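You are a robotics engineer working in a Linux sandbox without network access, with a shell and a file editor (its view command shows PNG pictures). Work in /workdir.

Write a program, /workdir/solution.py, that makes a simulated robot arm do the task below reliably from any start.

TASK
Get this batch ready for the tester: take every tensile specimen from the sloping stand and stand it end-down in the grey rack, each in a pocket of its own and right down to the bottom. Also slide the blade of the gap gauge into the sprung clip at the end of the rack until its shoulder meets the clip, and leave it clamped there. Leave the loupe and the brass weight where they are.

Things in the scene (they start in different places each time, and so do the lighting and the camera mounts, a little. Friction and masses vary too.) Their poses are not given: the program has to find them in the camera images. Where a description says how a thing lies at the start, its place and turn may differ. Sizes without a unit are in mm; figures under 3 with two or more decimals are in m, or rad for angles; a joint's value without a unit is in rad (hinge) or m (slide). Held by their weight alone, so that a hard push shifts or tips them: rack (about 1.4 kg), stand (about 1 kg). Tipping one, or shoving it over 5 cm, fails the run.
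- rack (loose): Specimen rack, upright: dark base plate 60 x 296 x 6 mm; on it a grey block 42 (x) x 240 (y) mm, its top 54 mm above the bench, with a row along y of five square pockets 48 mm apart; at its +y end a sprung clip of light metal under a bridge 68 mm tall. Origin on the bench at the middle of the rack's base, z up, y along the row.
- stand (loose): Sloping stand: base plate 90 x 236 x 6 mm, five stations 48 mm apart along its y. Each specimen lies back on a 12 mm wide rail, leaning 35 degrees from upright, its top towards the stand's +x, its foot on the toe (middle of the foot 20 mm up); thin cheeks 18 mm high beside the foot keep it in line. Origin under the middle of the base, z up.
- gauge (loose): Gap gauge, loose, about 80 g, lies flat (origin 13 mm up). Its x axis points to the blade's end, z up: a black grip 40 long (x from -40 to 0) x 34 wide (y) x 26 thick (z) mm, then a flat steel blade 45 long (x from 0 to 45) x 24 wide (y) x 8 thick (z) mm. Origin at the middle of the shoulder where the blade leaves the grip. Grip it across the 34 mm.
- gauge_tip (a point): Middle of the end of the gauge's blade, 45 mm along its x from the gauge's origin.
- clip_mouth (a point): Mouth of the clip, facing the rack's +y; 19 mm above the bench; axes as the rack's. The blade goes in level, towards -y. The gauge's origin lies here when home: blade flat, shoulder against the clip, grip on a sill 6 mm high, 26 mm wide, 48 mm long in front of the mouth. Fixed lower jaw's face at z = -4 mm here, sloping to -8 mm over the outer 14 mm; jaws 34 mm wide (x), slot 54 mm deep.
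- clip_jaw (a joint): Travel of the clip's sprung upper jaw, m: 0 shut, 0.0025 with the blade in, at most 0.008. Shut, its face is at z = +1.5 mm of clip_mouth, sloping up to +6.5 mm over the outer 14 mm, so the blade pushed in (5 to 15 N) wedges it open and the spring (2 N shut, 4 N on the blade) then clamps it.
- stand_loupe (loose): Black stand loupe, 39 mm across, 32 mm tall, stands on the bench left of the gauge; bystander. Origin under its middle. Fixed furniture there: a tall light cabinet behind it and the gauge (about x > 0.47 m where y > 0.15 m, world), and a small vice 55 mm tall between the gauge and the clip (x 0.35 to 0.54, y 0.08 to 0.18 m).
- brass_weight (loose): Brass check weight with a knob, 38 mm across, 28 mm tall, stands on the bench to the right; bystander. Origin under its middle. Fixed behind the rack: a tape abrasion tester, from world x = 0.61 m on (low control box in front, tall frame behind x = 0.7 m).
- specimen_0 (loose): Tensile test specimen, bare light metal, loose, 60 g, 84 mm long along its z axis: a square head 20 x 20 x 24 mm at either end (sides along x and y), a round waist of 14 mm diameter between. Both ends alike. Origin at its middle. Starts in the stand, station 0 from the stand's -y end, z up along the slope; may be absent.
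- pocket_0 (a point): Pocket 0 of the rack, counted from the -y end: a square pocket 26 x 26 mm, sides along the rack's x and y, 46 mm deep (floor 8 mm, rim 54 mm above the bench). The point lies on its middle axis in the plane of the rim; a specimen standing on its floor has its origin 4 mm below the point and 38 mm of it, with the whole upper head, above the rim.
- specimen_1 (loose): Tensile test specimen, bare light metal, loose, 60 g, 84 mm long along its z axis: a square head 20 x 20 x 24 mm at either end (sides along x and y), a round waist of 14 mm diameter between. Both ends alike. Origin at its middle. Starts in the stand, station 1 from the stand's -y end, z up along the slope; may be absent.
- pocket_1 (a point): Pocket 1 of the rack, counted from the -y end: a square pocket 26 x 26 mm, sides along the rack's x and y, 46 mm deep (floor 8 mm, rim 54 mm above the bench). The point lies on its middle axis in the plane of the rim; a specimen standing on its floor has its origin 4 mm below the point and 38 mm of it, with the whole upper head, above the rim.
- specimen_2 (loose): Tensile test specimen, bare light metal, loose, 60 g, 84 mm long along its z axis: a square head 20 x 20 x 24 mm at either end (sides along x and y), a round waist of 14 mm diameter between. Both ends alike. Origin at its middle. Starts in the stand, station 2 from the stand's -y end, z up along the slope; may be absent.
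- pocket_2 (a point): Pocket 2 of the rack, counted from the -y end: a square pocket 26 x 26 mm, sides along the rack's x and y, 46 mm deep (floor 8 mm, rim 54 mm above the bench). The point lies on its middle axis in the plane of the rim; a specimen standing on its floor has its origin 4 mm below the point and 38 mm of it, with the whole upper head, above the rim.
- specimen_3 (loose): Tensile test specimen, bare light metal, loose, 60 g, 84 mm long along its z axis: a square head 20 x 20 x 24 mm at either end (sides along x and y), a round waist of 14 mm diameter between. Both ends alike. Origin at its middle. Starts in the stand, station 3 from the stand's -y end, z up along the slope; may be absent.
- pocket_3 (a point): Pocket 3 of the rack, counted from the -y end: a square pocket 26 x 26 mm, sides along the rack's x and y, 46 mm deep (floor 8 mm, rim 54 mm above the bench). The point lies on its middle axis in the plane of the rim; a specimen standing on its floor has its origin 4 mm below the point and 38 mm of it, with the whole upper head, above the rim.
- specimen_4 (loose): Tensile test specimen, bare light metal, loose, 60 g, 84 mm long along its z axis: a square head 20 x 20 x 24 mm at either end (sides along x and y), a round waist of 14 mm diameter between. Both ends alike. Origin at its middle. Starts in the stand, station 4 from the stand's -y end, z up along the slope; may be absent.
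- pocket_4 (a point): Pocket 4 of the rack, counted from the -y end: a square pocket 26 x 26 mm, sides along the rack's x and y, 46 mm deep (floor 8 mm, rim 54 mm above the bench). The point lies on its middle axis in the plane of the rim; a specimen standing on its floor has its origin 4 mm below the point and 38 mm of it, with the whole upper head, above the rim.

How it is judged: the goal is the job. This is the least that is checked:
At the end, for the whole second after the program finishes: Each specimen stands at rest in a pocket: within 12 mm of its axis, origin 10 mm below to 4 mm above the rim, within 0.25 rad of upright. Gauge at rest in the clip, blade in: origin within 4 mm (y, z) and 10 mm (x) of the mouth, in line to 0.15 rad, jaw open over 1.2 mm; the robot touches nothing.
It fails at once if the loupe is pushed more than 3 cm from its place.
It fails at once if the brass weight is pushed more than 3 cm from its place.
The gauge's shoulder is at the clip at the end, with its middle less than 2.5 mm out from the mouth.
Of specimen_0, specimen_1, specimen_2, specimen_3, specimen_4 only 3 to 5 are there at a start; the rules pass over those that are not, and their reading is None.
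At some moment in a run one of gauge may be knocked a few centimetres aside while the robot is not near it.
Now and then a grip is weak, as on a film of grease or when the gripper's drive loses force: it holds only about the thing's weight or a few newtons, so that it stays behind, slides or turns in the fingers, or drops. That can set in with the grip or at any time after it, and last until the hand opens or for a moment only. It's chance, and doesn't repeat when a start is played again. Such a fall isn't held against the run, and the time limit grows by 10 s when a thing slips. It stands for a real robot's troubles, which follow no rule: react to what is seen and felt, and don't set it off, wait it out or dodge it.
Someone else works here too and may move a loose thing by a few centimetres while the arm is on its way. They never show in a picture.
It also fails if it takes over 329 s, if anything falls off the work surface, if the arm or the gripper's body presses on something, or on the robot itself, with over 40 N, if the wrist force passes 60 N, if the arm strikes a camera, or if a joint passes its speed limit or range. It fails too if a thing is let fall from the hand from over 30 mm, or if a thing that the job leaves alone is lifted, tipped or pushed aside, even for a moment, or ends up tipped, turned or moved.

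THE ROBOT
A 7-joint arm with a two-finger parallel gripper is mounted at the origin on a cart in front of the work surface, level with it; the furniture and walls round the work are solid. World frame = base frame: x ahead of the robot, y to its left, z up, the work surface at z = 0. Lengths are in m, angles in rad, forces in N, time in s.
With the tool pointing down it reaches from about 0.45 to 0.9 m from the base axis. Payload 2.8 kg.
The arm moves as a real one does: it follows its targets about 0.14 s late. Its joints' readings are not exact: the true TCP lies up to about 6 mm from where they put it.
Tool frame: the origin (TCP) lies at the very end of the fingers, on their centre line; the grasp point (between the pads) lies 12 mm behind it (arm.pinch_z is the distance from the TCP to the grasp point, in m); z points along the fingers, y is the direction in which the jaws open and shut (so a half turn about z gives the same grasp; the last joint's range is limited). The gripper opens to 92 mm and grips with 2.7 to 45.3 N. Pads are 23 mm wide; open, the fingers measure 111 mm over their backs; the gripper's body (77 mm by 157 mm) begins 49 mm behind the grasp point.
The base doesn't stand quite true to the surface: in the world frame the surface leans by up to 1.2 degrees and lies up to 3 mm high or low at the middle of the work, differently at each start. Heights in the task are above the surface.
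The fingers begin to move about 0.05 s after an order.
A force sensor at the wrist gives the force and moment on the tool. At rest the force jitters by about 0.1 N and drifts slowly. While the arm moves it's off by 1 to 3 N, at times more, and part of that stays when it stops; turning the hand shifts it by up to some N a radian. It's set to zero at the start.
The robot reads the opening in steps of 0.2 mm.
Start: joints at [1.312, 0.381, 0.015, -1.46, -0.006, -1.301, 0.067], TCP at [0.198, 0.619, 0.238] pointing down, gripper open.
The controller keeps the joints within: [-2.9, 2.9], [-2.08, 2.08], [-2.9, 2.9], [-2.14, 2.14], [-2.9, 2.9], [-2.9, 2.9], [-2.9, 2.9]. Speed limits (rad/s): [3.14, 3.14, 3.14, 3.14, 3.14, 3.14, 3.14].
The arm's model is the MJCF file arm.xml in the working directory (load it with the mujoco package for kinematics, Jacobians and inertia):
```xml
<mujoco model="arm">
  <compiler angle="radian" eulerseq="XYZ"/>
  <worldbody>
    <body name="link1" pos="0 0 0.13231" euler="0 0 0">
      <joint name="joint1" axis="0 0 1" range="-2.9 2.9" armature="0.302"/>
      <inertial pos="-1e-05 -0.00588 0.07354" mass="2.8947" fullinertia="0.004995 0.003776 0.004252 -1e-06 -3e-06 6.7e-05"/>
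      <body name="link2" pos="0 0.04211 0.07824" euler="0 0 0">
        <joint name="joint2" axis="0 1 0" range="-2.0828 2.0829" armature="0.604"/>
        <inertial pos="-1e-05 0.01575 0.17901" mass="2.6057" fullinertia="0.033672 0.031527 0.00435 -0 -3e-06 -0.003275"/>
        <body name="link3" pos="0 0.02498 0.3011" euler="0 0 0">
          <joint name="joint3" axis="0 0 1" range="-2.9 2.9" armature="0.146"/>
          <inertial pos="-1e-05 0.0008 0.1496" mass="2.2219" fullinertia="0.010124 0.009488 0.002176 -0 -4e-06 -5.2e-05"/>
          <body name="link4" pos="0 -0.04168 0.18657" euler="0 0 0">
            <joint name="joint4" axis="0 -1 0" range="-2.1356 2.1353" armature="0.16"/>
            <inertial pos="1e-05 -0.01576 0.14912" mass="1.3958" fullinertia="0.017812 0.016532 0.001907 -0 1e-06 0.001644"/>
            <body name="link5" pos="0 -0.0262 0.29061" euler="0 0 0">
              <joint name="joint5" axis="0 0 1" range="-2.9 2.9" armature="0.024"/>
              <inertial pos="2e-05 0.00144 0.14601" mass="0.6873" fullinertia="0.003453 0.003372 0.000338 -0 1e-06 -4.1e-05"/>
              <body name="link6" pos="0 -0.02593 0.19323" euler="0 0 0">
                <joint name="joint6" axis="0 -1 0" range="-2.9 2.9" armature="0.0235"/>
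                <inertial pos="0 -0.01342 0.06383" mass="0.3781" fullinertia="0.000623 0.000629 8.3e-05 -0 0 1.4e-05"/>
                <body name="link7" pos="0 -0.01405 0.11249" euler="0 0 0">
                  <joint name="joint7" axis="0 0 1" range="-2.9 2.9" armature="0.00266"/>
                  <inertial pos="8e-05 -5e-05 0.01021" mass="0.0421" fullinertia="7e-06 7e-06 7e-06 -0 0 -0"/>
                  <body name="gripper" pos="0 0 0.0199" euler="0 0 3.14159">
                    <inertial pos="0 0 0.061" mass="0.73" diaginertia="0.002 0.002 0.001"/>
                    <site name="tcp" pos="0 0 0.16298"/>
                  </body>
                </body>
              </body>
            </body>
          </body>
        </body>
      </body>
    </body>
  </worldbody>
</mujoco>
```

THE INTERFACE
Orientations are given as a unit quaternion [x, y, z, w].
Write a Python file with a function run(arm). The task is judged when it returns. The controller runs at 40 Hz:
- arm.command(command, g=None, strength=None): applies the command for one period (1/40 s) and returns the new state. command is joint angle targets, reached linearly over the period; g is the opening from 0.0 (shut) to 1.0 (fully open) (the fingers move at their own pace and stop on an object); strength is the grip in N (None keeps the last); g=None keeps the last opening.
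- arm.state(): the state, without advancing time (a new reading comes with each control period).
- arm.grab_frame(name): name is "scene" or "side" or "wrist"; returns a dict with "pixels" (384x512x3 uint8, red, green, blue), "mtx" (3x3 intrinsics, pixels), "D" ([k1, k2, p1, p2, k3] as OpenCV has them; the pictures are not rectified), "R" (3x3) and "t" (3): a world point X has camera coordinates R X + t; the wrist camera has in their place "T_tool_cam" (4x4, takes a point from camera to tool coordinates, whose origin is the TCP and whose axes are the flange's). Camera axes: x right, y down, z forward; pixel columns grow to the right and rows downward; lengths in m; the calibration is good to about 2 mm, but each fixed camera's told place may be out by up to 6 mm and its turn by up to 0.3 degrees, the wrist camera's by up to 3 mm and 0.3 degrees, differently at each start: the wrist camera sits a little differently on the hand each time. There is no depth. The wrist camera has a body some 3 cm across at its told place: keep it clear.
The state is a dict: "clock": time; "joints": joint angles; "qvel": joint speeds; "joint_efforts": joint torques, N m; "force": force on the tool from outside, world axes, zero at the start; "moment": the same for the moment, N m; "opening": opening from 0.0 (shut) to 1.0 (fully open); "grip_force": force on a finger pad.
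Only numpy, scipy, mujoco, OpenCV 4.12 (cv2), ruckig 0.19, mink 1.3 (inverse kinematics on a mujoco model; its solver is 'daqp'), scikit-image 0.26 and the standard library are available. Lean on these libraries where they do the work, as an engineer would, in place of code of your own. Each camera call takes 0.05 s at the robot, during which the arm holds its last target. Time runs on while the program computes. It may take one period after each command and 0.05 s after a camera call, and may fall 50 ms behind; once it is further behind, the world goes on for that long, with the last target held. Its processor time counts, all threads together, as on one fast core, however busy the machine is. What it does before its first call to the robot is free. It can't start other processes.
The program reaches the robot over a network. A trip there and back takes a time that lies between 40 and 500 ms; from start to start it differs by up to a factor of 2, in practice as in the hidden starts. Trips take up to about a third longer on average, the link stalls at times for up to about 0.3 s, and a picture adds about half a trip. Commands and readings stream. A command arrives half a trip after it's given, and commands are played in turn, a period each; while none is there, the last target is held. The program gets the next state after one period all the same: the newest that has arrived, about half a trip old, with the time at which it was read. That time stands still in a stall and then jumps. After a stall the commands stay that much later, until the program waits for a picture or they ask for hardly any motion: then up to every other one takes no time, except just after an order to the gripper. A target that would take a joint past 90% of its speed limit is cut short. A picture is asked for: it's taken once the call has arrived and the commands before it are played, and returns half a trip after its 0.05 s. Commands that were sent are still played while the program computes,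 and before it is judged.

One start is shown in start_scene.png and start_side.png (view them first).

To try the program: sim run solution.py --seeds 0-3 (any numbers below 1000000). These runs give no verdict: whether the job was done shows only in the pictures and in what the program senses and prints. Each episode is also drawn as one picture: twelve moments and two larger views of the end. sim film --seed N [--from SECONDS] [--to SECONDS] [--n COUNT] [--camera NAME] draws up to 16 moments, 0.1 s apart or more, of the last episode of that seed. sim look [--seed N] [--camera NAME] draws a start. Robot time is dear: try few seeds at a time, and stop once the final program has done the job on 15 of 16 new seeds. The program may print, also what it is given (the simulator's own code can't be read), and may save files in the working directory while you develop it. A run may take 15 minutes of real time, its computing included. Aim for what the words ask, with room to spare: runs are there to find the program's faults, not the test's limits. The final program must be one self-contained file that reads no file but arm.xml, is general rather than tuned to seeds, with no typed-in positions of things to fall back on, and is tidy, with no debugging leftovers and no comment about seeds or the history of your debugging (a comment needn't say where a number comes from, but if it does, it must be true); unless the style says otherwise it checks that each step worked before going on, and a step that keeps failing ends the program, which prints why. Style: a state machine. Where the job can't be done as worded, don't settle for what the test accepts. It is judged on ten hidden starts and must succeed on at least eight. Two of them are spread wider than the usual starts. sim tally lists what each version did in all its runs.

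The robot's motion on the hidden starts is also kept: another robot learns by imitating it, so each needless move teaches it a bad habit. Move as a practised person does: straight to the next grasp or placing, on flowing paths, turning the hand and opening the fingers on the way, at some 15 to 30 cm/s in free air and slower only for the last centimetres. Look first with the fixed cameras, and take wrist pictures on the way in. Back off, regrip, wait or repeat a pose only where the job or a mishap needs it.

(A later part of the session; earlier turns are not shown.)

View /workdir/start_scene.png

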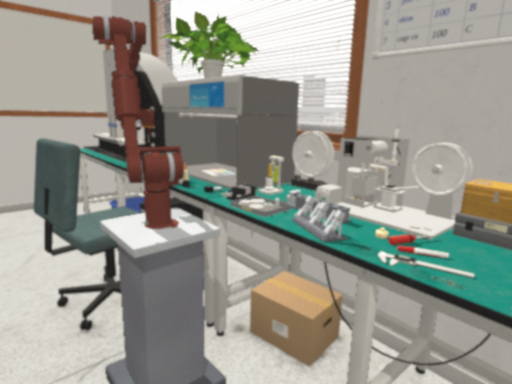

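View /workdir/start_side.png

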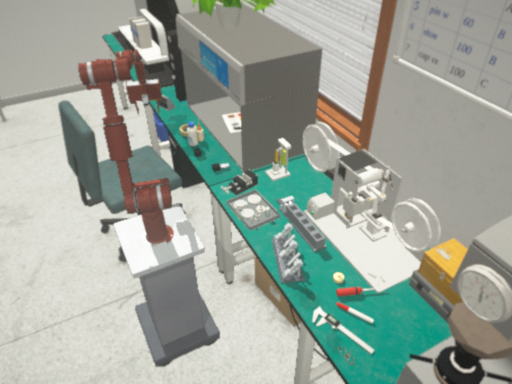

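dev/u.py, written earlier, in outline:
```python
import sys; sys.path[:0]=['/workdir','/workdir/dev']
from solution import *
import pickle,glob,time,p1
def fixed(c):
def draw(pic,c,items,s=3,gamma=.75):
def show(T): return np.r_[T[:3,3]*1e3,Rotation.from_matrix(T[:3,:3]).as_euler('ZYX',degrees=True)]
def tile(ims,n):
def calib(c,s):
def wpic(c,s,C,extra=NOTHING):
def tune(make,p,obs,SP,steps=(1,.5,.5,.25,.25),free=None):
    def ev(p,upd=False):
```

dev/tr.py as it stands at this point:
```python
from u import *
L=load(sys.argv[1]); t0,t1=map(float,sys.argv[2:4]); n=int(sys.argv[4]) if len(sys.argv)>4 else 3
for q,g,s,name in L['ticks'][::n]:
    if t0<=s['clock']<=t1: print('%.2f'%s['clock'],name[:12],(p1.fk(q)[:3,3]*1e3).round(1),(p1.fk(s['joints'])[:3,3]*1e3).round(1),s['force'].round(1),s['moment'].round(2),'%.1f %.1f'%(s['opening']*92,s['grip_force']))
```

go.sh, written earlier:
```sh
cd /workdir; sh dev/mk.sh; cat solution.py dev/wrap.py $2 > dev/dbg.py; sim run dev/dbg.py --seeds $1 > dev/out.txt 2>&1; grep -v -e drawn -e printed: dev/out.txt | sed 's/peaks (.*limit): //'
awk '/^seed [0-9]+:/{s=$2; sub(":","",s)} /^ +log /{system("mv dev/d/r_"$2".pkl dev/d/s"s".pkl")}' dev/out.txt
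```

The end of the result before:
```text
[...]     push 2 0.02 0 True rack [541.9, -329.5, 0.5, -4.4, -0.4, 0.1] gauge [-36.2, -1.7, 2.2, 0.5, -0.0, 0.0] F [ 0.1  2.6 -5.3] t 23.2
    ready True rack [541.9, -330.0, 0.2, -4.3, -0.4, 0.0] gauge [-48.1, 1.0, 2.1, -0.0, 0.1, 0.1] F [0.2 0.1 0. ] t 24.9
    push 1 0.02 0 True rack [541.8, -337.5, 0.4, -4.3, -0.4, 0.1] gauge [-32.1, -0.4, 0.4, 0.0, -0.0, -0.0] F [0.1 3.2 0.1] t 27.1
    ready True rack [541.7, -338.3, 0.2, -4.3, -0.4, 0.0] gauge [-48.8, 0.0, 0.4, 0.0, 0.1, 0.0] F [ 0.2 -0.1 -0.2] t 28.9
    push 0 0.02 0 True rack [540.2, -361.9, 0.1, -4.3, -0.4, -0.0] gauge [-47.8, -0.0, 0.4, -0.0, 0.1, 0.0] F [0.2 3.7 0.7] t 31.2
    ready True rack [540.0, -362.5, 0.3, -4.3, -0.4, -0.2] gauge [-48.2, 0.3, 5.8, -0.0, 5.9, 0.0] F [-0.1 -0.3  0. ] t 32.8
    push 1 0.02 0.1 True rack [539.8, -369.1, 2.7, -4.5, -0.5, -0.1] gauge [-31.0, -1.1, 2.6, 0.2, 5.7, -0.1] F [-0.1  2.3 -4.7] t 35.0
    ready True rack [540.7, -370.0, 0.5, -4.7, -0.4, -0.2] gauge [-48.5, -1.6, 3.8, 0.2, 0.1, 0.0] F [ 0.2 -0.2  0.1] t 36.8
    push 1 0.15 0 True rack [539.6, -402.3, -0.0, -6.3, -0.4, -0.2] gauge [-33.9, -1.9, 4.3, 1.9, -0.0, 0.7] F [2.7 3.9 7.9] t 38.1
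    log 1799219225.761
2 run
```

```bash
cd /workdir; cat > dev/t6.py <<'E'
from u import *
for s,spans in((1,[(23.9,26),(27.6,29.7),(31.4,33.5)]),(2,[(21.1,23.2),(24.9,27.1),(32.8,35),(36.8,38.2)])):
    L=load(s)
    for t0,t1 in spans:
        S=[x[2] for x in L['ticks'] if t0<=x[2]['clock']<=t1]; X0=p1.fk(S[0]['joints']); print(s,t0)
        A=np.array([np.r_[(p1.fk(x['joints'])[:3,3]-X0[:3,3])[1:]*1e3,(x['force']-S[0]['force'])[1:],(x['moment']-S[0]['moment'])[0]] for x in S])
        A=A[12:12+(len(A)-12)//3*3].reshape(-1,3,5).mean(1)
        for n,r in zip(('y ','z ','Fy','Fz','Mx'),A.T): print(n,' '.join('%5.1f'%v if n!='Mx' else '%5.2f'%v for v in r))
E
python dev/t6.py
```

```text
1 23.9
y    0.0   0.0  -0.2  -1.1  -2.7  -4.2  -5.7  -6.7  -7.9  -9.4 -10.9 -12.6 -14.3 -16.0 -17.7 -19.1 -20.6 -21.8 -22.6 -22.9
z    0.0  -0.0  -0.0  -0.0  -0.0  -0.0  -0.0  -0.1   0.0   0.2   0.4   0.6   0.9   1.1   1.2   1.2   1.2   1.2   1.2   1.1
Fy  -0.3  -0.2  -0.1  -0.2  -0.2   0.1   0.9   1.7   1.8   2.0   2.2   2.3   1.9   1.9   2.0   2.1   1.9   1.8   1.8   1.9
Fz  -0.1  -0.1  -0.1  -0.3  -0.4  -0.6  -1.7  -2.8  -3.2  -4.0  -4.1  -4.2  -4.6  -4.6  -4.8  -4.7  -5.1  -5.0  -4.8  -4.8
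Mx  0.00  0.00  0.01 -0.00  0.00  0.01  0.22  0.43  0.51  0.60  0.68  0.70  0.63  0.65  0.66  0.65  0.64  0.63  0.63  0.64
1 27.6
y    0.1   0.1  -0.2  -1.1  -2.5  -3.8  -4.7  -6.2  -7.5  -9.0 -10.6 -12.1 -13.7 -15.0 -16.8 -18.6 -20.1 -21.5 -22.5 -23.1 -23.4
z   -0.0  -0.0  -0.0  -0.0  -0.0  -0.1  -0.2  -0.2  -0.3  -0.6  -0.8  -0.9  -1.0  -1.0  -1.0  -0.9  -0.9  -0.9  -0.9  -0.9  -0.9
Fy   0.0   0.1   0.3   0.3  -0.1   0.4   1.0   1.7   1.6   1.6   2.2   2.6   2.6   2.4   2.4   2.2   2.4   2.4   1.9   2.2   2.2
Fz   0.2   0.2   0.4   0.3   0.2  -0.7  -1.9  -2.2  -2.6  -3.0  -3.1  -3.3  -3.6  -3.8  -4.0  -4.3  -4.1  -4.4  -4.2  -4.1  -4.1
Mx  0.01  0.01  0.02  0.01  0.00  0.14  0.32  0.49  0.53  0.57  0.61  0.66  0.71  0.70  0.64  0.65  0.64  0.64  0.64  0.64  0.64
1 31.4
y    0.1   0.1   0.1  -0.7  -2.0  -3.6  -5.2  -6.5  -7.9  -9.1 -10.5 -11.9 -13.6 -15.1 -16.8 -18.6 -20.2 -21.6 -22.6 -23.2 -23.4
z   -0.0  -0.0  -0.0  -0.0  -0.3  -0.6  -0.7  -1.0  -1.3  -1.5  -1.5  -1.5  -1.6  -1.6  -1.5  -1.4  -1.4  -1.3  -1.3  -1.2  -1.2
Fy   0.1   0.2   0.2   0.3   0.2   0.1   0.3   0.9   1.8   2.3   2.2   2.4   2.5   2.7   3.0   2.5   2.6   2.5   2.1   2.2   2.1
Fz  -0.0   0.0  -0.1  -0.1  -0.2  -0.4  -0.5  -1.2  -2.1  -3.1  -3.0  -3.5  -4.0  -3.9  -4.2  -4.1  -4.1  -4.2  -4.5  -4.5  -4.4
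Mx  0.01  0.00  0.01  0.00  0.00 -0.00  0.06  0.19  0.32  0.42  0.47  0.52  0.59  0.65  0.61  0.56  0.58  0.56  0.56  0.57  0.58
2 21.1
y    0.0   0.0  -0.1  -1.3  -2.9  -5.0  -7.0  -8.5  -9.8 -11.4 -12.9 -14.4 -15.9 -17.5 -19.3 -21.0 -22.4 -23.9 -25.1 -25.9
z    0.1   0.1   0.1   0.1   0.1   0.2   0.5   0.7   0.8   1.1   1.1   1.0   1.0   1.0   1.0   1.0   1.0   1.0   1.1   1.1
Fy   0.0   0.0  -0.0   0.1  -0.1  -0.4  -0.5   0.7   1.5   1.9   2.4   2.3   2.3   1.9   2.1   1.8   1.8   2.2   1.9   2.1
Fz  -0.2  -0.2  -0.1   0.2   0.3  -0.3   0.3  -1.9  -2.7  -3.1  -3.6  -4.2  -4.0  -3.8  -4.3  -4.3  -4.2  -4.1  -4.1  -4.3
Mx  0.00  0.00  0.02  0.02  0.01  0.00  0.02  0.33  0.48  0.59  0.64  0.69  0.63  0.62  0.63  0.63  0.63  0.62  0.62  0.61
2 24.9
y    0.2   0.2   0.2   0.1  -0.5  -1.8  -3.4  -5.1  -6.6  -8.2  -9.5 -10.2 -11.5 -12.9 -14.3 -14.7 -16.0 -19.8 -20.8 -21.4 -22.2
z   -0.3  -0.3  -0.3  -0.4  -0.6  -0.7  -0.9  -1.0  -1.1  -1.1  -1.0  -1.1  -1.0  -1.0  -1.0  -1.0  -1.0  -1.1  -1.1  -1.1  -1.1
Fy  -0.1  -0.1  -0.2  -0.2   0.0  -0.1  -0.1   0.2   0.2   0.3   1.7   2.6   2.8   3.1   3.6   3.6   3.4   2.7   2.7   3.2   2.8
Fz  -0.2  -0.2  -0.1   0.1   0.1   0.3   0.3   0.8   1.1   1.0   1.1   1.0   1.3   1.2   1.1   0.8   0.8   0.6   0.7   0.7   0.9
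Mx -0.01 -0.00 -0.00  0.00  0.00  0.00  0.00  0.02  0.04  0.09  0.40  0.57  0.65  0.74  0.80  0.82  0.80  0.75  0.74  0.82  0.79
2 32.8
y    0.0   0.0  -0.0  -0.7  -1.9  -3.4  -5.1  -6.8  -8.4  -9.6 -10.7 -11.7 -12.7 -14.4 -15.6 -17.4 -19.0 -20.9 -21.8 -22.3 -23.6
z    0.1   0.0  -0.0  -0.0  -0.1  -0.1  -0.1  -0.1  -0.2  -0.4  -0.6  -0.8  -0.9  -0.9  -0.9  -0.9  -0.8  -0.7  -0.7  -0.6  -0.5
Fy   0.0   0.0   0.3   0.3   0.2   0.2   0.3   0.3   0.2   1.0   1.2   1.2   2.0   2.5   2.6   2.8   3.1   2.6   2.6   2.6   2.5
Fz  -0.0  -0.1  -0.1   0.0   0.2   0.2   0.0  -0.0  -0.4  -1.2  -2.0  -2.8  -2.8  -2.8  -3.3  -3.5  -3.5  -4.2  -4.5  -4.5  -4.6
Mx -0.00 -0.01  0.00  0.00  0.01 -0.00 -0.00 -0.01  0.07  0.18  0.29  0.38  0.43  0.50  0.54  0.66  0.65  0.57  0.60  0.59  0.60
2 36.8
y    0.1  -1.0  -4.4  -9.5 -19.9 -25.1 -28.5 -28.9 -28.9
z   -0.0  -0.0  -0.4  -0.9  -1.9  -1.6  -0.3  -0.1  -0.1
Fy  -0.2   0.1   3.8   6.8   1.8  15.3  20.3  20.6  20.6
Fz  -0.1  -0.7   0.6   0.7  -1.9  10.5  15.8  16.3  16.3
Mx  0.01  0.04  0.59  0.80  0.46  1.68  2.24  2.31  2.31
```

```bash
cd /workdir; cat > dev/x1.py <<'E'
def insert_gauge(self):
    global SMOOTHING
    r=self.robot; S0=SMOOTHING
    at=lambda out,up,pitch=0: self.rack@HOME@mm(-out,0,up,pitch=pitch)@inv(self.held)
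    def see(tag):
        y0=self.rack[1,3]; p=r.look(); p.blockers+=GAUGE.at(r.tool@self.held); ok=self.track(p,'rack',RACK)
        print(tag,ok,'slid %.1f'%((y0-self.rack[1,3])*1e3),'gauge',_show(inv(self.rack@HOME)@r.tool@self.held),'F',(r.force-f0).round(1),'t %.1f'%r.state['clock'])
    r.move((at(62,22,.05),BRISK),(at(60,2.5,.05),.08),(at(41,2.5,.05),SLOW))
    for k,(n,v) in enumerate(((13,.2),(21,.2),(21,.06))):
        if k: r.move((at(41,1.5,.02),SLOW)); r.wait(.3)
        f0=r.force
        hit=not r.move((at(41,0),.012),(at(41,-3),.01),blocked=lambda:r.force[2]-f0[2]>2.5)
        up=(inv(self.rack@HOME)@r.tool@self.held)[2,3]/MM; print('landed',hit,round(up,1))
        r.move((at(41,up-.3),.05))
        SMOOTHING=windows.hann(n)[1:-1]/windows.hann(n).sum()
        r.move((at(19,up-.3),v)); SMOOTHING=S0; see(f'pop {n} {v}')
        if k==0:
            r.move((r.target@mm(21),SLOW)); see('home')
    r.release(.044); r.move((shifted(r.target,.1*UP),.2)); r.look()
Job.insert_gauge=insert_gauge
E
sh dev/go.sh 1-4 dev/x1.py
```

```text
seed 1: ran (22.83 s, 0.5 s of it while the program computed)
  {'wrist_N': 11.3, 'joint_speed': 0.23}
    landed True 0.2
    pop 13 0.2 True slid 0.5 gauge [-24.7, 0.8, -2.6, 0.6, 0.2, -0.1] F [0.5 4.2 9.6] t 10.7
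    home True slid 0.5 gauge [-0.1, 0.1, -3.2, 0.4, -0.1, -0.2] F [0.2 4.2 5.4] t 12.0
    landed False -1.4
    pop 21 0.2 True slid 2.4 gauge [-22.1, -2.3, -3.1, 0.3, 0.3, -0.2] F [-0.1  1.1 -0.5] t 16.0
    landed False -1.4
    pop 21 0.06 True slid 2.5 gauge [-21.4, -3.2, -2.9, 0.5, 0.2, -0.2] F [ 0.1  0.6 -0.5] t 19.9
    log 1799219372.634
seed 2: ran (23.26 s, 0.49 s of it while the program computed)
  {'wrist_N': 17.61, 'joint_speed': 0.24}; upsets: ['rack was moved 19 mm at 9.4 s']
    landed False -1.4
    pop 13 0.2 True slid 29.8 gauge [-48.4, -17.0, -1.9, -0.5, 0.0, -0.2] F [-1.   2.3  0.1] t 11.7
    home True slid 21.7 gauge [-48.4, -16.5, -1.8, -0.6, -0.1, -0.1] F [-0.1  2.9 -0.5] t 13.0
    landed True 0.8
    pop 21 0.2 True slid 7.4 gauge [-32.4, -5.9, 0.7, 1.6, 0.1, -0.2] F [-0.   4.7  5.8] t 16.5
    landed True 0.8
    pop 21 0.06 True slid 2.9 gauge [-30.7, -0.4, -1.8, 1.8, 0.1, -0.0] F [-5.4 12.9  8. ] t 20.2
    log 1799219374.384
seed 3: ran (22.83 s, 0.47 s of it while the program computed)
  {'wrist_N': 12.03, 'joint_speed': 0.27}; upsets: ['rack was moved 25 mm at 6.6 s']
    landed True -0.0
    pop 13 0.2 True slid 8.2 gauge [-30.5, 1.0, -0.4, -0.0, 0.1, -0.3] F [-1.   4.7 10.8] t 11.2
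    home True slid 22.7 gauge [-32.0, 0.8, -2.9, 0.1, -0.0, -0.4] F [-0.7  4.1  6.3] t 12.6
    landed False -1.1
    pop 21 0.2 True slid 12.2 gauge [-31.8, -2.8, -2.7, 0.2, -0.1, -0.3] F [ 0.   0.6 -1.4] t 16.1
    landed False -0.7
    pop 21 0.06 True slid 21.7 gauge [-40.3, -3.6, 0.4, 0.3, 0.1, -0.0] F [ 0.1 -0.6  0.4] t 19.8
    log 1799219372.791
seed 4: ran (23.72 s, 0.58 s of it while the program computed)
  {'wrist_N': 8.88, 'joint_speed': 0.29}
    landed True -0.7
    pop 13 0.2 True slid 3.0 gauge [-26.5, 3.2, -3.4, 0.5, -0.0, 0.2] F [-0.2  4.   7.8] t 11.6
    home True slid 0.2 gauge [-5.7, 2.2, -3.8, 0.6, -0.1, -0.0] F [-0.5  3.9  7.1] t 12.9
    landed False -0.4
    pop 21 0.2 True slid 15.7 gauge [-34.4, -3.3, -0.3, 0.1, 0.1, -0.1] F [-0.2  0.8 -1.4] t 17.0
    landed False -1.2
    pop 21 0.06 True slid 3.2 gauge [-22.7, -2.3, -2.8, 0.4, 0.3, -0.2] F [-0.  -0.2 -0.2] t 20.6
    log 1799219374.469
4 run
```

```bash
cd /workdir; cat > dev/t7.py <<'E'
from u import *
def trace(s,t0,t1,st=1):
    L=load(s); K=[x for x in L['ticks'] if t0<=x[2]['clock']<=t1]; X0=p1.fk(K[0][2]['joints']); S0=K[0][2]; print(s,t0)
    def rel(q): 
        T=inv(X0)@p1.fk(q); return [T[0,3]*1e3,-T[2,3]*1e3,-apply(T,[.063,0,-.005])[2]*1e3-5]
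    A=np.array([np.r_[x[2]['clock']-t0,rel(x[0])[:2],rel(x[2]['joints']),(x[2]['force']-S0['force'])[1:]] for x in K])[::st]
    for n,r in zip(('t ','cx','cz','x ','z ','tp','Fy','Fz'),A.T): print(n,' '.join('%5.1f'%v if n!='t ' else '%5.2f'%v for v in r))
if __name__=='__main__':
    for a in sys.argv[1:]: trace(*eval(a))
E
python dev/t7.py 1,8.3,10.7,3 3,8.8,11.2,3 4,9.2,11.6,3 1,9.9,10.6 3,10.4,11.1 ; python dev/tr.py 2 8.8 9.8 4
```

```text
1 8.3
t   0.00  0.07  0.16  0.23  0.30  0.37  0.45  0.52  0.60  0.68  0.76  0.83  0.91  0.98  1.06  1.13  1.20  1.27  1.36  1.42  1.50  1.57  1.66  1.73  1.80  1.88  1.96  2.03  2.11  2.18
cx  13.3  16.1  18.0  18.8  19.0  19.0  19.0  19.0  19.1  19.2  19.3  19.3  19.4  19.5  19.5  19.5  19.5  19.5  19.5  19.5  19.4  19.4  19.5  21.7  29.7  38.3  41.2  41.4  41.4  41.4
cz  -3.7  -3.6  -3.5  -3.5  -3.5  -3.5  -3.5  -3.7  -4.1  -4.7  -5.5  -6.4  -7.2  -8.0  -8.7  -9.3  -9.2  -8.9  -8.3  -7.6  -7.1  -6.9  -6.9  -6.8  -6.5  -6.1  -5.9  -5.9  -5.9  -5.9
x    0.0   2.6   7.1  11.0  14.0  16.8  19.8  20.1  19.6  19.0  18.9  19.3  20.0  20.6  20.0  19.2  18.9  18.9  18.9  18.9  18.9  18.9  18.9  18.9  18.9  18.9  19.6  24.6  29.9  34.1
z   -0.0  -1.8  -2.9  -3.1  -3.2  -3.2  -3.2  -3.3  -3.3  -3.4  -3.6  -4.0  -4.5  -5.3  -6.1  -6.5  -6.7  -6.7  -6.8  -6.8  -6.8  -6.8  -6.8  -6.8  -6.7  -6.7  -6.7  -6.5  -6.2  -6.1
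tp   0.0  -1.8  -2.9  -3.1  -3.2  -3.2  -3.2  -3.3  -3.3  -3.4  -3.5  -3.5  -3.5  -3.6  -3.9  -3.8  -3.7  -3.6  -3.6  -3.6  -3.6  -3.6  -3.6  -3.5  -3.5  -3.5  -3.5  -3.3  -3.2  -3.0
Fy   0.0  -0.7  -0.7  -0.7  -0.1  -0.6  -0.9  -1.2  -0.9  -0.9  -0.9  -0.7  -0.8  -1.1  -1.0  -1.3  -1.2  -0.7  -1.0  -1.0  -0.8  -0.7  -0.8  -0.8  -0.7  -0.7   2.1   3.7   7.3   2.7
Fz   0.0  -0.3  -1.0  -0.6  -1.0  -0.8  -0.6  -0.6  -0.7  -0.6  -0.7  -0.4  -0.0  -0.5  -0.6   3.0   6.2  10.0  11.2  10.9  10.9  10.8  10.2   9.3   8.8   8.7   9.5  10.2   9.5   9.1
3 8.8
t   0.02  0.07  0.16  0.23  0.32  0.37  0.46  0.52  0.60  0.68  0.75  0.82  0.90  0.97  1.04  1.13  1.21  1.27  1.36  1.44  1.50  1.59  1.65  1.73  1.81  1.88  1.96  2.04
cx  10.4  10.8  10.9  10.9  10.9  10.9  11.0  11.1  11.2  11.3  11.3  11.4  11.4  11.4  11.4  11.4  11.4  11.4  11.3  11.3  11.3  12.3  18.4  27.8  32.7  33.3  33.3  33.3
cz   0.2   0.3   0.3   0.2   0.1  -0.2  -0.8  -1.5  -2.4  -3.2  -4.0  -4.8  -5.4  -5.8  -5.9  -5.7  -5.2  -4.5  -3.9  -3.6  -3.5  -3.4  -3.1  -2.7  -2.4  -2.4  -2.4  -2.4
x    0.0   2.9   6.8   9.8  11.4  11.3  10.5   9.8  10.6  10.7  10.8  10.9  11.1  11.3  11.2  11.2  11.2  11.2  11.2  11.2  11.2  11.2  11.2  11.2  11.2  13.0  18.8  25.4
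z    0.0   0.0   0.2   0.3  -0.1  -0.1  -0.1  -0.1  -0.1  -0.5  -1.0  -1.7  -2.5  -3.1  -3.2  -3.3  -3.4  -3.4  -3.4  -3.4  -3.4  -3.3  -3.3  -3.3  -3.3  -3.2  -2.8  -2.5
tp   0.0   0.0   0.2   0.3  -0.1  -0.1  -0.1  -0.1   0.1   0.1   0.1   0.0  -0.1  -0.3  -0.2  -0.2  -0.2  -0.2  -0.2  -0.2  -0.2  -0.2  -0.1  -0.1  -0.1  -0.0   0.3   0.7
Fy   0.0  -0.5  -0.2   0.9   0.5   0.2   0.1   0.6   0.4   0.3   0.4   0.4   0.0   0.5   0.5   0.8   1.1   1.4   1.3   1.1   1.1   1.3   1.2   1.3   1.8   5.2   6.3   4.2
Fz   0.0   0.0   0.1  -1.0  -1.8  -1.1  -0.2   0.2  -1.0  -0.9  -0.7  -0.7  -0.3   2.3   4.5   9.5  11.7  11.8  11.8  11.8  11.7  10.5   9.8   9.6   9.6  10.3  10.7  10.6
4 9.2
t   0.02  0.09  0.16  0.22  0.32  0.38  0.46  0.54  0.61  0.69  0.77  0.83  0.92  0.98  1.06  1.14  1.20  1.29  1.37  1.43  1.52  1.59  1.67  1.74  1.82  1.89  1.94  2.04  2.39
cx   5.4   5.4   5.4   5.4   5.5   5.5   5.6   5.7   5.8   5.8   5.8   5.8   5.9   5.9   5.9   5.9   5.8   5.8   5.8   5.8   5.8   8.1  16.1  24.6  27.6  27.8  27.8  27.8  27.8
cz  -0.2  -0.2  -0.3  -0.6  -1.0  -1.8  -2.6  -3.5  -4.3  -5.0  -5.7  -6.2  -6.5  -6.6  -6.5  -6.3  -5.8  -5.2  -4.8  -4.6  -4.6  -4.5  -4.2  -3.9  -3.8  -3.8  -3.8  -3.8  -3.8
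x    0.0   4.1   5.8   5.8   5.8   5.8   6.0   6.0   6.0   6.0   5.8   5.3   4.2   4.1   4.2   4.3   4.3   4.4   4.4   4.4   4.4   4.4   4.4   4.4   4.6   8.6  12.4  19.7  23.3
z    0.0  -0.2  -0.4  -0.4  -0.4  -0.4  -0.5  -0.7  -1.1  -1.8  -2.5  -3.1  -4.0  -4.4  -4.4  -4.5  -4.5  -4.5  -4.5  -4.5  -4.5  -4.5  -4.5  -4.5  -4.5  -4.3  -4.1  -3.8  -3.6
tp   0.0  -0.2  -0.4  -0.4  -0.4  -0.4  -0.4  -0.3  -0.3  -0.3  -0.4  -0.5  -1.1  -1.3  -1.3  -1.4  -1.4  -1.4  -1.4  -1.4  -1.4  -1.3  -1.3  -1.3  -1.3  -1.2  -1.0  -0.7  -0.6
Fy   0.0   0.2   0.5   0.5   0.2   0.2   0.3   0.3  -0.0  -0.2  -0.5  -0.2   0.2   0.7   1.3   1.2   1.6   1.1   1.3   1.2   1.1   1.1   1.3   1.2   2.9   3.1   5.3   3.3   3.7
Fz   0.0  -0.6  -1.1  -1.3  -0.9  -0.7  -1.1  -1.6  -1.9  -1.2  -0.7  -0.8  -0.9   2.8   5.8   7.6   8.3   8.3   8.4   8.4   8.2   7.4   7.2   6.9   7.6   9.2   8.1   7.2   7.5
1 9.9
t   0.00  0.03  0.06  0.08  0.11  0.13  0.16  0.18  0.20  0.23  0.26  0.28  0.30  0.33  0.36  0.38  0.41  0.43  0.46  0.47  0.51  0.53  0.55  0.58  0.60
cx   0.5   0.5   0.6   0.9   1.5   2.9   4.9   7.6  10.8  14.1  17.0  19.4  21.0  22.0  22.4  22.5  22.5  22.5  22.5  22.5  22.5  22.5  22.5  22.5  22.5
cz  -0.2  -0.2  -0.2  -0.2  -0.2  -0.2  -0.2  -0.2  -0.2  -0.3  -0.3  -0.3  -0.3  -0.3  -0.3  -0.3  -0.3  -0.3  -0.3  -0.3  -0.3  -0.3  -0.3  -0.3  -0.3
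x    0.0   0.0   0.0   0.0   0.0   0.0   0.0   0.0   0.0   0.0   0.0   0.0   0.0   0.1   0.7   2.1   4.0   5.7   7.5   8.8  11.1  12.8  13.9  15.3  15.7
z    0.0   0.0   0.0   0.0   0.0   0.0   0.0   0.0   0.0   0.0   0.0   0.0   0.0   0.0   0.0   0.0   0.0   0.0   0.0   0.0  -0.0  -0.0  -0.0  -0.1  -0.1
tp   0.0   0.0   0.0   0.0   0.0   0.0   0.0   0.0   0.0   0.0   0.0   0.0   0.0   0.0   0.0  -0.0  -0.0  -0.1  -0.1  -0.1  -0.2  -0.1  -0.2  -0.2  -0.2
Fy   0.0   0.2   0.1   0.3   0.1   0.1   0.2   0.1   0.2   0.2   0.1   0.2   0.2   2.0   3.0   2.5   3.4   4.6   5.5   5.6   8.2   3.8   3.5   3.6   4.1
Fz   0.0  -0.3  -0.6  -1.0  -1.3  -1.5  -1.7  -1.8  -2.0  -2.0  -2.1  -2.1  -1.8  -0.9  -1.3  -1.4  -0.0  -0.6  -0.7  -0.9  -1.3  -1.5  -1.2  -1.7  -1.9
3 10.4
t   0.01  0.03  0.05  0.08  0.11  0.13  0.15  0.18  0.21  0.23  0.26  0.28  0.32  0.34  0.36  0.38  0.40  0.44  0.46  0.48
cx   2.4   4.4   7.2  10.3  13.6  16.6  18.9  20.5  21.5  21.9  22.0  22.1  22.1  22.1  22.1  22.1  22.1  22.1  22.1  22.1
cz  -0.2  -0.2  -0.2  -0.2  -0.2  -0.2  -0.2  -0.2  -0.2  -0.2  -0.2  -0.2  -0.2  -0.2  -0.2  -0.2  -0.2  -0.2  -0.2  -0.2
x    0.0   0.0   0.0   0.0   0.0   0.0   0.0   0.0   0.0   0.1   0.6   1.8   4.1   6.1   7.6   9.0  11.1  14.2  15.3  16.6
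z   -0.0  -0.0   0.0   0.0   0.0   0.0   0.0   0.0   0.0   0.0   0.0   0.0   0.1   0.1   0.1   0.2   0.2   0.1   0.1   0.1
tp  -0.0  -0.0   0.0   0.0   0.0   0.0   0.0   0.0   0.0  -0.0  -0.0   0.0   0.0   0.1   0.1   0.1   0.1   0.1   0.1   0.1
Fy   0.0   0.2   0.0   0.0   0.0   0.1   0.1   0.1   0.6   3.2   4.3   4.1   4.5   5.4   5.1   5.1   5.1   3.0   2.4   1.8
Fz   0.0  -0.3  -0.4  -0.6  -0.6  -0.6  -0.7  -0.6  -0.6  -0.2   0.0   0.1   0.3   0.5   0.5   0.4   1.6   0.4   0.7   0.3
8.82 insert_gauge [558.6 -90.3  14.3] [560.2 -78.6  24.3] [-3.7  0.7 -1. ] [-0.06 -0.02 -0.  ] 34.0 34.9
8.95 insert_gauge [558.3 -94.5  14.3] [561.1 -81.4  18.2] [-3.9  1.3 -1.2] [-0.06 -0.04 -0.02] 34.0 34.9
9.03 insert_gauge [558.1 -97.1  14.4] [560.5 -84.5  16. ] [-3.8  1.4 -1.1] [-0.05 -0.01 -0.01] 34.0 34.9
9.13 insert_gauge [558.1 -97.9  14.4] [559.6 -89.   15. ] [-3.3  0.7 -1.4] [-0.07 -0.01 -0.01] 34.0 34.9
9.25 insert_gauge [558.  -97.9  14.4] [558.6 -93.9  14.5] [-3.2  1.5 -0.9] [-0.08 -0.01 -0.02] 34.0 34.9
9.35 insert_gauge [558.  -97.9  14.3] [558.  -96.5  14.2] [-3.   1.3 -0.5] [-0.07 -0.02 -0.01] 34.0 34.9
9.45 insert_gauge [558.  -98.   14.1] [557.6 -97.6  14.1] [-3.4  1.3 -0.8] [-0.07 -0.01 -0.01] 34.0 34.9
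9.54 insert_gauge [558.  -98.   13.3] [557.5 -97.7  14. ] [-3.5  1.1 -0.9] [-0.08 -0.03 -0.01] 34.0 34.9
9.62 insert_gauge [558.  -98.1  12.3] [557.5 -97.7  14. ] [-3.5  1.2 -0.8] [-0.07 -0.02 -0.01] 34.0 34.9
9.74 insert_gauge [558.  -98.2  11.1] [557.5 -98.5  14. ] [-3.3  1.  -0.9] [-0.07 -0.   -0.01] 34.0 34.9
```

```bash
cd /workdir; cat > dev/x1.py <<'E'
def insert_gauge(self):
    r=self.robot; P=.035
    at=lambda out,up,pitch=P: self.rack@HOME@mm(14-45+31-out,0,up)@mm(31,pitch=pitch)@mm(-31)@inv(self.held)
    def see(tag):
        y0=self.rack[1,3]; R=self.rack; p=r.look(); p.blockers+=GAUGE.at(r.tool@self.held); ok=self.track(p,'rack',RACK)
        print(tag,ok,'slid %.1f'%((y0-self.rack[1,3])*1e3),'gauge',_show(inv(self.rack@HOME)@r.tool@self.held),'F',(r.force-f0).round(1),'t %.1f'%r.state['clock'])
        self.rack=shifted(R,np.r_[(self.rack@HOME-R@HOME)[:2,3],0])
    r.move((at(66,22),BRISK),(at(66,5),.08),(at(66,.3),SLOW))
    for k,(up,v) in enumerate(((.3,.2),(-1,.2),(1.3,.2),(.3,.12))):
        if k: r.move((at(66,up),.08))
        r.wait(.3); f0=r.force
        r.move((at(25,up),v),(at(-3,up,0.01),v)); see(f'stroke {up} {v}')
    r.release(.044); r.move((shifted(r.target,.1*UP),.2)); r.look()
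Job.insert_gauge=insert_gauge
E
sh dev/go.sh 3-6 dev/x1.py
```

```text
seed 3: ran (22.24 s, 0.5 s of it while the program computed)
  {'wrist_N': 6.96, 'joint_speed': 0.27}; upsets: ['rack was moved 25 mm at 6.6 s']
    stroke 0.3 0.2 True slid 4.4 gauge [-0.8, -2.6, -3.7, -0.3, -0.0, -0.5] F [-0.2 -0.1 -5.3] t 10.2
    stroke -1 0.2 True slid 2.1 gauge [-0.0, -3.7, -3.7, 0.4, 0.2, -0.4] F [-1.1  1.7 -3.2] t 13.1
    stroke 1.3 0.2 False slid 0.0 gauge [2.0, -0.6, 1.4, 0.0, 0.6, -0.1] F [ 0.2  2.6 -0.4] t 16.1
    stroke 0.3 0.12 True slid 48.3 gauge [-46.1, 0.0, -1.0, 0.5, 0.5, 0.2] F [-0.2  0.1  0.1] t 19.2
    log 1799219535.938
seed 4: ran (22.35 s, 0.56 s of it while the program computed)
  {'wrist_N': 7.3, 'joint_speed': 0.28}
    stroke 0.3 0.2 True slid 10.5 gauge [-7.2, -0.7, -3.1, 0.2, 0.2, -0.1] F [ 0.5 -0.4 -5.4] t 10.5
    stroke -1 0.2 True slid 8.8 gauge [-6.9, -0.2, -1.8, 0.4, 0.4, 0.1] F [0.7 1.9 1.7] t 13.3
    stroke 1.3 0.2 True slid 3.1 gauge [-0.0, -0.1, 1.1, 0.2, 0.4, 0.0] F [-0.2  0.7 -6.4] t 16.1
    stroke 0.3 0.12 True slid 1.6 gauge [-0.0, 0.2, -2.6, 0.2, 0.3, 0.1] F [-0.1  1.9 -5.2] t 19.2
    log 1799219537.383
seed 5: ran (21.1 s, 0.44 s of it while the program computed)
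  {'wrist_N': 7.4, 'joint_speed': 0.29}
    stroke 0.3 0.2 True slid 32.3 gauge [-29.4, 0.5, -0.2, -0.2, 0.5, -0.1] F [0.  1.4 0.2] t 9.8
    stroke -1 0.2 True slid 5.4 gauge [-3.1, 0.7, -2.6, -0.4, 0.3, 0.0] F [ 0.2  2.1 -0.5] t 12.2
    stroke 1.3 0.2 True slid 3.1 gauge [-0.2, -1.4, -1.0, -0.3, 0.5, -0.0] F [-0.2  1.8 -5.7] t 15.0
    stroke 0.3 0.12 True slid 1.8 gauge [0.4, -0.7, -2.3, -0.0, 0.2, -0.1] F [ 0.   2.1 -4.7] t 18.1
    log 1799219536.762
seed 6: ran (22.11 s, 0.56 s of it while the program computed)
  {'wrist_N': 6.94, 'joint_speed': 0.28}
    stroke 0.3 0.2 True slid 4.5 gauge [-1.8, -1.0, -2.8, -0.2, 0.3, -0.2] F [-1.   2.1 -0.6] t 10.1
    stroke -1 0.2 True slid 5.6 gauge [-3.5, 0.4, -1.1, -0.8, 0.5, 0.2] F [-0.6  2.6  3.5] t 12.9
    stroke 1.3 0.2 True slid 3.0 gauge [-0.1, -1.8, -0.6, -0.8, 0.5, -0.1] F [-0.2 -0.1 -6. ] t 15.8
    stroke 0.3 0.12 True slid 5.2 gauge [-2.4, -2.1, -2.6, 0.3, 0.3, -0.2] F [-0.7  1.1 -2.5] t 19.0
    log 1799219536.882
4 run
```

```bash
cd /workdir; cat > dev/t8.py <<'E'
from u import *
import matplotlib; matplotlib.use('Agg'); import matplotlib.pyplot as plt
E
python -c "import matplotlib" ; cat > dev/t8.py <<'E'
from u import *
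for s in map(int,sys.argv[1:]):
    L=load(s)
    for n,c,st,name in L['frames']:
        if name not in('insert_gauge','push_gauge'): continue
        t1=st['clock']; K=[x[2] for x in L['ticks'] if t1-1.25<=x[2]['clock']<=t1]; X1=p1.fk(st['joints'])
        A=np.array([np.r_[(inv(X1)@p1.fk(x['joints']))[0,3]*1e3,(apply(p1.fk(x['joints']),[.063,0,-.005])-apply(X1,[.063,0,-.005]))[2]*1e3,(x['force']-K[0]['force'])[1:]] for x in K])
        A=A[(A[:,0]>-58)][:17]; print(s,'%.1f'%t1)
        for n,r in zip(('x ','tp','Fy','Fz'),A.T): print(n,' '.join('%5.1f'%v for v in r))
E
python dev/t8.py 3 4 5 6
```

```text
3 10.2
x  -55.9 -53.6 -49.9 -46.0 -43.4 -39.4 -32.5 -29.4 -24.5 -19.9 -15.6  -9.2  -8.0  -6.2  -3.7  -2.0  -1.0
tp   0.6   0.6   0.6   0.5   0.3  -0.0  -0.4  -0.5  -0.4  -0.4  -0.4  -0.4  -0.4  -0.4  -0.3  -0.3  -0.2
Fy  -0.2   0.1  -0.8   0.9   1.9   2.5   3.3  -0.0   0.1  -0.5   1.0   0.6  -0.7  -0.7   0.2   0.3   0.5
Fz   0.5   0.9   1.4  -1.4  -2.4  -3.3  -4.5  -3.9  -5.1  -4.7  -4.3  -4.7  -5.0  -5.3  -5.1  -5.3  -5.1
3 13.1
x  -56.8 -53.5 -49.8 -45.9 -43.1 -39.1 -34.0 -31.8 -26.0 -21.7 -16.5 -14.1 -10.6  -7.5  -3.8  -2.4  -1.1
tp   0.7   0.6   0.6   0.5   0.4   0.1  -0.2  -0.4  -0.4  -0.4  -0.5  -0.5  -0.5  -0.5  -0.4  -0.4  -0.3
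Fy   1.5   0.7   0.6   0.4  -0.5   1.5   1.5   4.1   1.2   0.5   0.1   0.7   1.6   2.2   1.1  -0.3   2.5
Fz  -0.3   0.3  -0.4  -0.6  -0.8  -3.1  -3.5  -3.0  -4.7  -4.1  -3.5  -3.3  -3.8  -3.2  -2.6  -3.3  -2.4
3 16.1
x  -56.0 -53.9 -49.0 -46.4 -44.1 -39.2 -34.5 -29.5 -24.8 -20.5 -16.6 -13.1
tp   0.7   0.7   0.6   0.6   0.4   0.2   0.2   0.2   0.2   0.1   0.0  -0.0
Fy   0.1   0.4   0.8  -0.7   5.4   6.4   4.1   2.6   1.5   2.4   1.2   1.2
Fz   0.4   0.1   0.8   0.9   0.9   0.7  -0.7   0.1   1.0   0.7   0.1   0.3
3 19.2
x  -56.0 -54.3 -50.7 -46.9 -44.1 -42.2 -39.4 -36.7 -35.7 -30.8 -27.8 -24.7 -22.7 -18.7 -15.7 -12.7  -9.9
tp  -0.4  -0.4  -0.4  -0.4  -0.3  -0.3  -0.3  -0.3  -0.3  -0.2  -0.0   0.1   0.2   0.4   0.6   0.8   0.8
Fy   1.0   1.3   1.1   0.7   0.1   0.2   0.5   1.1   1.0   0.5   0.6   0.9   0.5   0.8   0.4   0.7   0.4
Fz   0.1   0.5   1.1   0.1   0.6   0.1   0.0   0.4  -0.1   0.7   0.9  -0.1   0.5  -0.0   0.6   0.4  -0.1
3 20.9
x    0.8   0.8   0.8   0.8   0.9   0.9   0.9   0.9   0.9   0.9   0.9   0.9   0.9   0.9   1.0   1.0   1.0
tp -99.4 -99.4 -99.4 -99.4 -99.4 -99.4 -99.4 -99.3 -99.2 -99.0 -98.4 -97.3 -95.7 -93.5 -90.9 -87.8 -82.9
Fy   0.0   0.0  -0.0   0.1   0.1  -0.2  -0.2  -0.4  -0.1   0.1  -0.1  -0.4  -0.3  -0.0   0.2   0.0   0.6
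Fz   0.0  -0.3  -0.1  -0.1  -0.1  -0.1  -0.2  -0.1  -0.2  -0.7  -0.5  -0.5  -0.4  -0.2  -0.9  -0.8  -0.7
4 10.5
x  -55.5 -53.2 -49.3 -43.5 -38.9 -35.0 -33.9 -31.1 -23.2 -20.2 -15.9 -12.1 -10.9  -7.6  -3.0  -1.8  -1.2
tp  -1.2  -1.3  -1.5  -1.6  -1.5  -1.6  -1.5  -1.0  -0.7  -0.7  -0.7  -0.6  -0.6  -0.6  -0.5  -0.5  -0.5
Fy   0.7   0.4  -0.2  -0.2  -0.8   4.3   5.8   6.9  -1.0  -0.6   0.6   0.3   0.5   0.5   0.7   1.1   1.0
Fz   0.9   1.1   0.2   0.4   0.4   4.7   5.3   1.4  -0.1   0.6   0.5  -1.0  -1.7  -1.6  -2.2  -1.8  -2.1
4 13.3
x  -54.3 -53.2 -49.4 -42.2 -39.2 -34.9 -29.8 -25.3 -22.1 -17.7 -13.8  -9.4  -7.5  -5.9  -2.6  -1.4  -0.5
tp  -0.8  -0.8  -0.9  -0.9  -1.0  -1.1  -0.6  -0.4  -0.3  -0.3  -0.3  -0.2  -0.2  -0.2  -0.2  -0.1  -0.1
Fy   1.0   0.9   1.1   1.2   0.6   4.6   7.6   2.9   1.9   1.8   2.3   1.1   1.2   0.8   1.6   1.7   1.6
Fz  -0.0   0.4   0.1  -0.1  -0.6   1.9   2.8   1.8   2.3   2.2   2.3   2.5   2.1   2.2   2.5   2.3   2.5
4 16.1
x  -56.3 -52.8 -47.6 -43.5 -39.5 -36.7 -30.9 -26.1 -21.6 -18.7 -14.7  -9.7  -7.3  -4.6  -3.9  -2.4  -1.1
tp  -1.0  -1.0  -0.8  -0.8  -1.1  -1.2  -1.2  -1.2  -1.1  -1.0  -0.9  -0.8  -0.7  -0.5  -0.4  -0.4  -0.3
Fy   1.2   1.1   0.8   2.1   1.9   2.6   1.9   1.5   0.3   1.2   0.3  -0.1  -0.4  -0.5   0.1   0.7   1.4
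Fz   0.7   1.2   0.6  -2.5  -5.1  -4.8  -5.1  -5.6  -5.3  -5.7  -5.4  -5.6  -5.6  -6.2  -6.2  -5.9  -6.3
4 19.2
x  -57.6 -55.2 -52.5 -49.7 -46.9 -44.0 -40.2 -38.4 -35.8 -34.0 -32.3 -25.9 -25.9 -22.6 -17.6 -14.8 -12.2
tp  -0.8  -0.8  -0.8  -0.8  -0.8  -0.8  -0.9  -1.1  -1.3  -1.3  -1.3  -1.0  -1.0  -1.0  -0.9  -0.8  -0.7
Fy  -0.1  -0.2  -0.3  -0.8  -1.0   0.1   1.4   1.8   2.0   1.9   4.0   1.3   1.3   1.5   2.0   1.5   0.6
Fz  -1.2  -1.3  -1.1  -0.4   0.3   0.4  -1.6  -3.1  -4.0  -4.1  -2.2  -4.2  -4.2  -4.4  -5.1  -4.7  -5.4
4 21.0
x    3.3   3.3   3.3   3.3   3.3   3.3   3.3   3.3   3.3   3.3   3.3   3.3   3.4   3.3   3.3   3.2   3.0
tp -99.0 -99.1 -98.9 -98.9 -99.0 -99.0 -98.9 -99.0 -99.0 -98.9 -98.5 -97.2 -95.8 -94.5 -92.2 -90.4 -88.4
Fy   0.0   0.7   0.5   0.7   0.9   0.6   0.5   0.6   0.6   0.6   0.5   0.4   0.5   0.2   0.2   0.3   0.2
Fz   0.0  -0.4   0.3   0.5  -0.0  -0.0   0.3   0.1   0.1  -0.2  -0.4  -0.1  -0.8  -0.5  -0.1  -0.8  -0.4
5 9.8
x  -55.2 -51.9 -49.4 -43.9 -39.5 -36.7 -33.4 -29.5 -28.2 -22.5 -18.1 -13.1 -10.1  -7.6  -6.3  -5.7  -3.1
tp  -0.2  -0.4  -0.5  -0.6  -0.6  -0.6  -0.6  -0.3  -0.2  -0.2  -0.1  -0.1  -0.1  -0.2  -0.2  -0.2  -0.2
Fy   0.2   0.3   1.5   0.5   0.8   2.8   7.3   7.2   6.9   3.1   2.5   2.4   2.5   2.2   2.5   2.4   1.9
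Fz   0.9   0.6   1.9   2.6   3.3   3.4   5.8   4.7   4.0   2.7   2.6   1.7   1.1   0.2   0.6   0.3   0.7
5 12.2
x  -55.4 -50.6 -46.6 -42.2 -39.2 -35.1 -32.1 -29.7 -25.1 -17.7 -14.1 -10.9  -8.3  -7.6  -5.1  -3.8  -2.7
tp  -0.1  -0.1  -0.0   0.1   0.2   0.1   0.2   0.5   0.5   0.7   0.7   0.6   0.6   0.5   0.5   0.4   0.3
Fy   0.9   0.1   0.6   1.5   0.8   3.2  10.4   2.0   1.2   0.4   0.1   0.2   0.3   0.4   0.1   0.7   0.8
Fz  -0.3   0.1  -0.1   0.1   0.5  -0.3   2.2   1.0  -0.1  -4.4  -3.3  -3.3  -2.8  -2.7  -2.9  -2.6  -2.4
5 15.0
x  -55.5 -53.2 -49.5 -45.3 -42.6 -38.6 -34.4 -30.4 -25.6 -19.7 -14.8 -12.7  -9.0  -6.7  -5.4  -3.3  -2.2
tp   0.2   0.2   0.2   0.3   0.3   0.1   0.2   0.4   0.6   0.5   0.4   0.4   0.2   0.1   0.1  -0.0  -0.1
Fy   0.6   0.3   0.3   0.7   1.6   2.6   3.1   3.0   2.2   0.8   0.4   1.1   1.8   1.3   1.1   2.1   1.9
Fz  -0.7  -0.3  -0.0   0.4  -1.9  -4.2  -5.0  -4.8  -5.0  -5.6  -5.6  -5.2  -5.2  -5.3  -5.0  -5.0  -5.4
5 18.1
x  -57.0 -53.6 -50.8 -48.0 -45.1 -42.3 -39.7 -38.0 -35.4 -32.3 -30.4 -25.8 -22.5 -19.7 -17.8 -15.1 -14.2
tp   1.2   1.2   1.2   1.2   1.2   1.2   0.9   0.6   0.4   0.1   0.2   0.3   0.2   0.1   0.1   0.0   0.0
Fy   0.1   0.2  -0.1  -0.6  -0.4   0.5   1.4   2.6   2.6   5.8   2.1   1.4   0.7   1.1   1.2   0.9   1.1
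Fz  -0.5   1.2   1.3   1.8   1.6  -0.6  -1.4  -1.9  -2.8  -0.2  -2.2  -1.3  -1.3  -1.1  -2.0  -2.1  -2.5
5 19.8
x    3.3   3.3   3.3   3.3   3.3   3.3   3.3   3.3   3.3   3.3   3.2   3.2   3.2   3.1   3.0   2.9   2.8
tp -98.3 -98.3 -98.3 -98.3 -98.3 -98.3 -98.3 -98.3 -98.1 -97.7 -96.8 -96.0 -95.0 -91.5 -88.8 -85.6 -83.2
Fy   0.0   0.1   0.4   0.2   0.3   0.4   0.1   0.2   0.5   0.0  -0.2  -0.0   0.5   0.4   0.9   0.6   0.7
Fz   0.0   0.0  -0.2  -0.0   0.1   0.0  -0.2  -0.1  -0.5  -0.2  -0.6  -0.5  -0.7  -0.8  -0.7   0.2  -0.7
6 10.1
x  -57.0 -53.7 -48.5 -45.7 -39.8 -35.8 -33.5 -31.4 -28.3 -20.2 -14.8 -11.5  -9.6  -8.8  -5.0  -3.6  -2.7
tp   0.6   0.5   0.4   0.4   0.3  -0.2  -0.3  -0.1  -0.0   0.0   0.0  -0.0  -0.0  -0.0  -0.1  -0.1  -0.1
Fy   0.2   0.8   1.1   0.7   1.4   1.9   7.2   6.2   3.7   1.0   1.6   1.5   1.5   1.0   1.8   1.6   2.0
Fz  -1.1  -0.5  -0.5  -0.2  -2.8  -4.3   4.2   1.4   0.1   0.5  -0.2  -0.3  -0.1   0.0   1.1   0.6   0.8
6 12.9
x  -57.8 -55.8 -55.8 -55.8 -55.8 -55.8 -55.8 -31.6 -29.4 -25.4 -21.9 -18.4 -17.0 -15.0 -14.1 -13.8 -12.5
tp  -0.3  -0.3  -0.3  -0.3  -0.3  -0.3  -0.3   0.0   0.3   0.3   0.3   0.3   0.3   0.2   0.2   0.1   0.1
Fy   1.2   1.2   1.2   1.2   1.2   1.2   1.2   9.6   3.6   1.8   1.8   2.4   1.9   2.2   1.8   3.5   3.4
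Fz   0.5   0.1   0.1   0.1   0.1   0.1   0.1   3.2   2.1   1.5   0.1   0.6   1.0   1.5   1.7   2.7   2.3
6 15.8
x  -57.6 -54.4 -52.0 -48.0 -43.7 -38.5 -35.8 -31.9 -28.7 -22.4 -18.2 -13.1  -9.8
tp  -0.0  -0.0   0.0   0.1   0.2  -0.1  -0.1  -0.2  -0.2  -0.3  -0.3  -0.3  -0.3
Fy   1.0   1.3   0.7   0.1   0.4   2.6   4.3   6.3   2.3   0.8   1.0   0.4   0.7
Fz   0.1  -1.0  -0.6   0.0  -2.1  -4.1  -5.0  -5.4  -4.9  -6.1  -6.0  -5.0  -5.9
6 19.0
x  -56.3 -54.5 -52.7 -49.9 -45.1 -43.2 -40.2 -36.7 -34.2 -32.9 -30.6 -25.9 -22.6 -19.7 -17.0 -15.3 -12.8
tp   0.9   0.9   0.9   0.8   0.5   0.4   0.2  -0.4  -0.6  -0.4  -0.2  -0.1  -0.1  -0.1  -0.1  -0.1  -0.1
Fy  -0.8  -0.1  -0.6  -1.6  -0.2  -0.2  -0.4   1.7   4.7   6.5   4.0   1.2   1.6   2.1   2.7   2.8   2.3
Fz  -0.4  -0.1   0.1  -0.2  -0.1  -0.8  -2.6  -3.3   1.8   1.8   0.7  -0.2   0.1   0.3  -0.2   0.2   0.9
6 20.8
x    2.0   2.0   1.9   1.9   1.7   1.7   1.8   1.8   1.8   1.8   1.8   1.8   1.8   1.7   1.7   1.7   1.6
tp -98.8 -98.8 -98.8 -98.8 -98.8 -98.8 -98.7 -98.5 -97.9 -96.9 -95.4 -94.1 -92.7 -87.0 -83.5 -82.2 -79.5
Fy   0.0  -0.2  -0.3  -0.4  -0.1  -0.1  -0.2  -0.2   0.3  -0.0  -0.4  -1.0  -0.5  -0.5   0.3  -0.1  -0.2
Fz   0.0   0.0  -0.0   0.3   0.4   0.3  -0.1   0.0   0.2   0.4  -0.4  -0.8  -1.3  -1.1  -1.8  -1.9  -1.3
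Traceback (most recent call last):
  File "<string>", line 1, in <module>
    import matplotlib
ModuleNotFoundError: No module named 'matplotlib'
```

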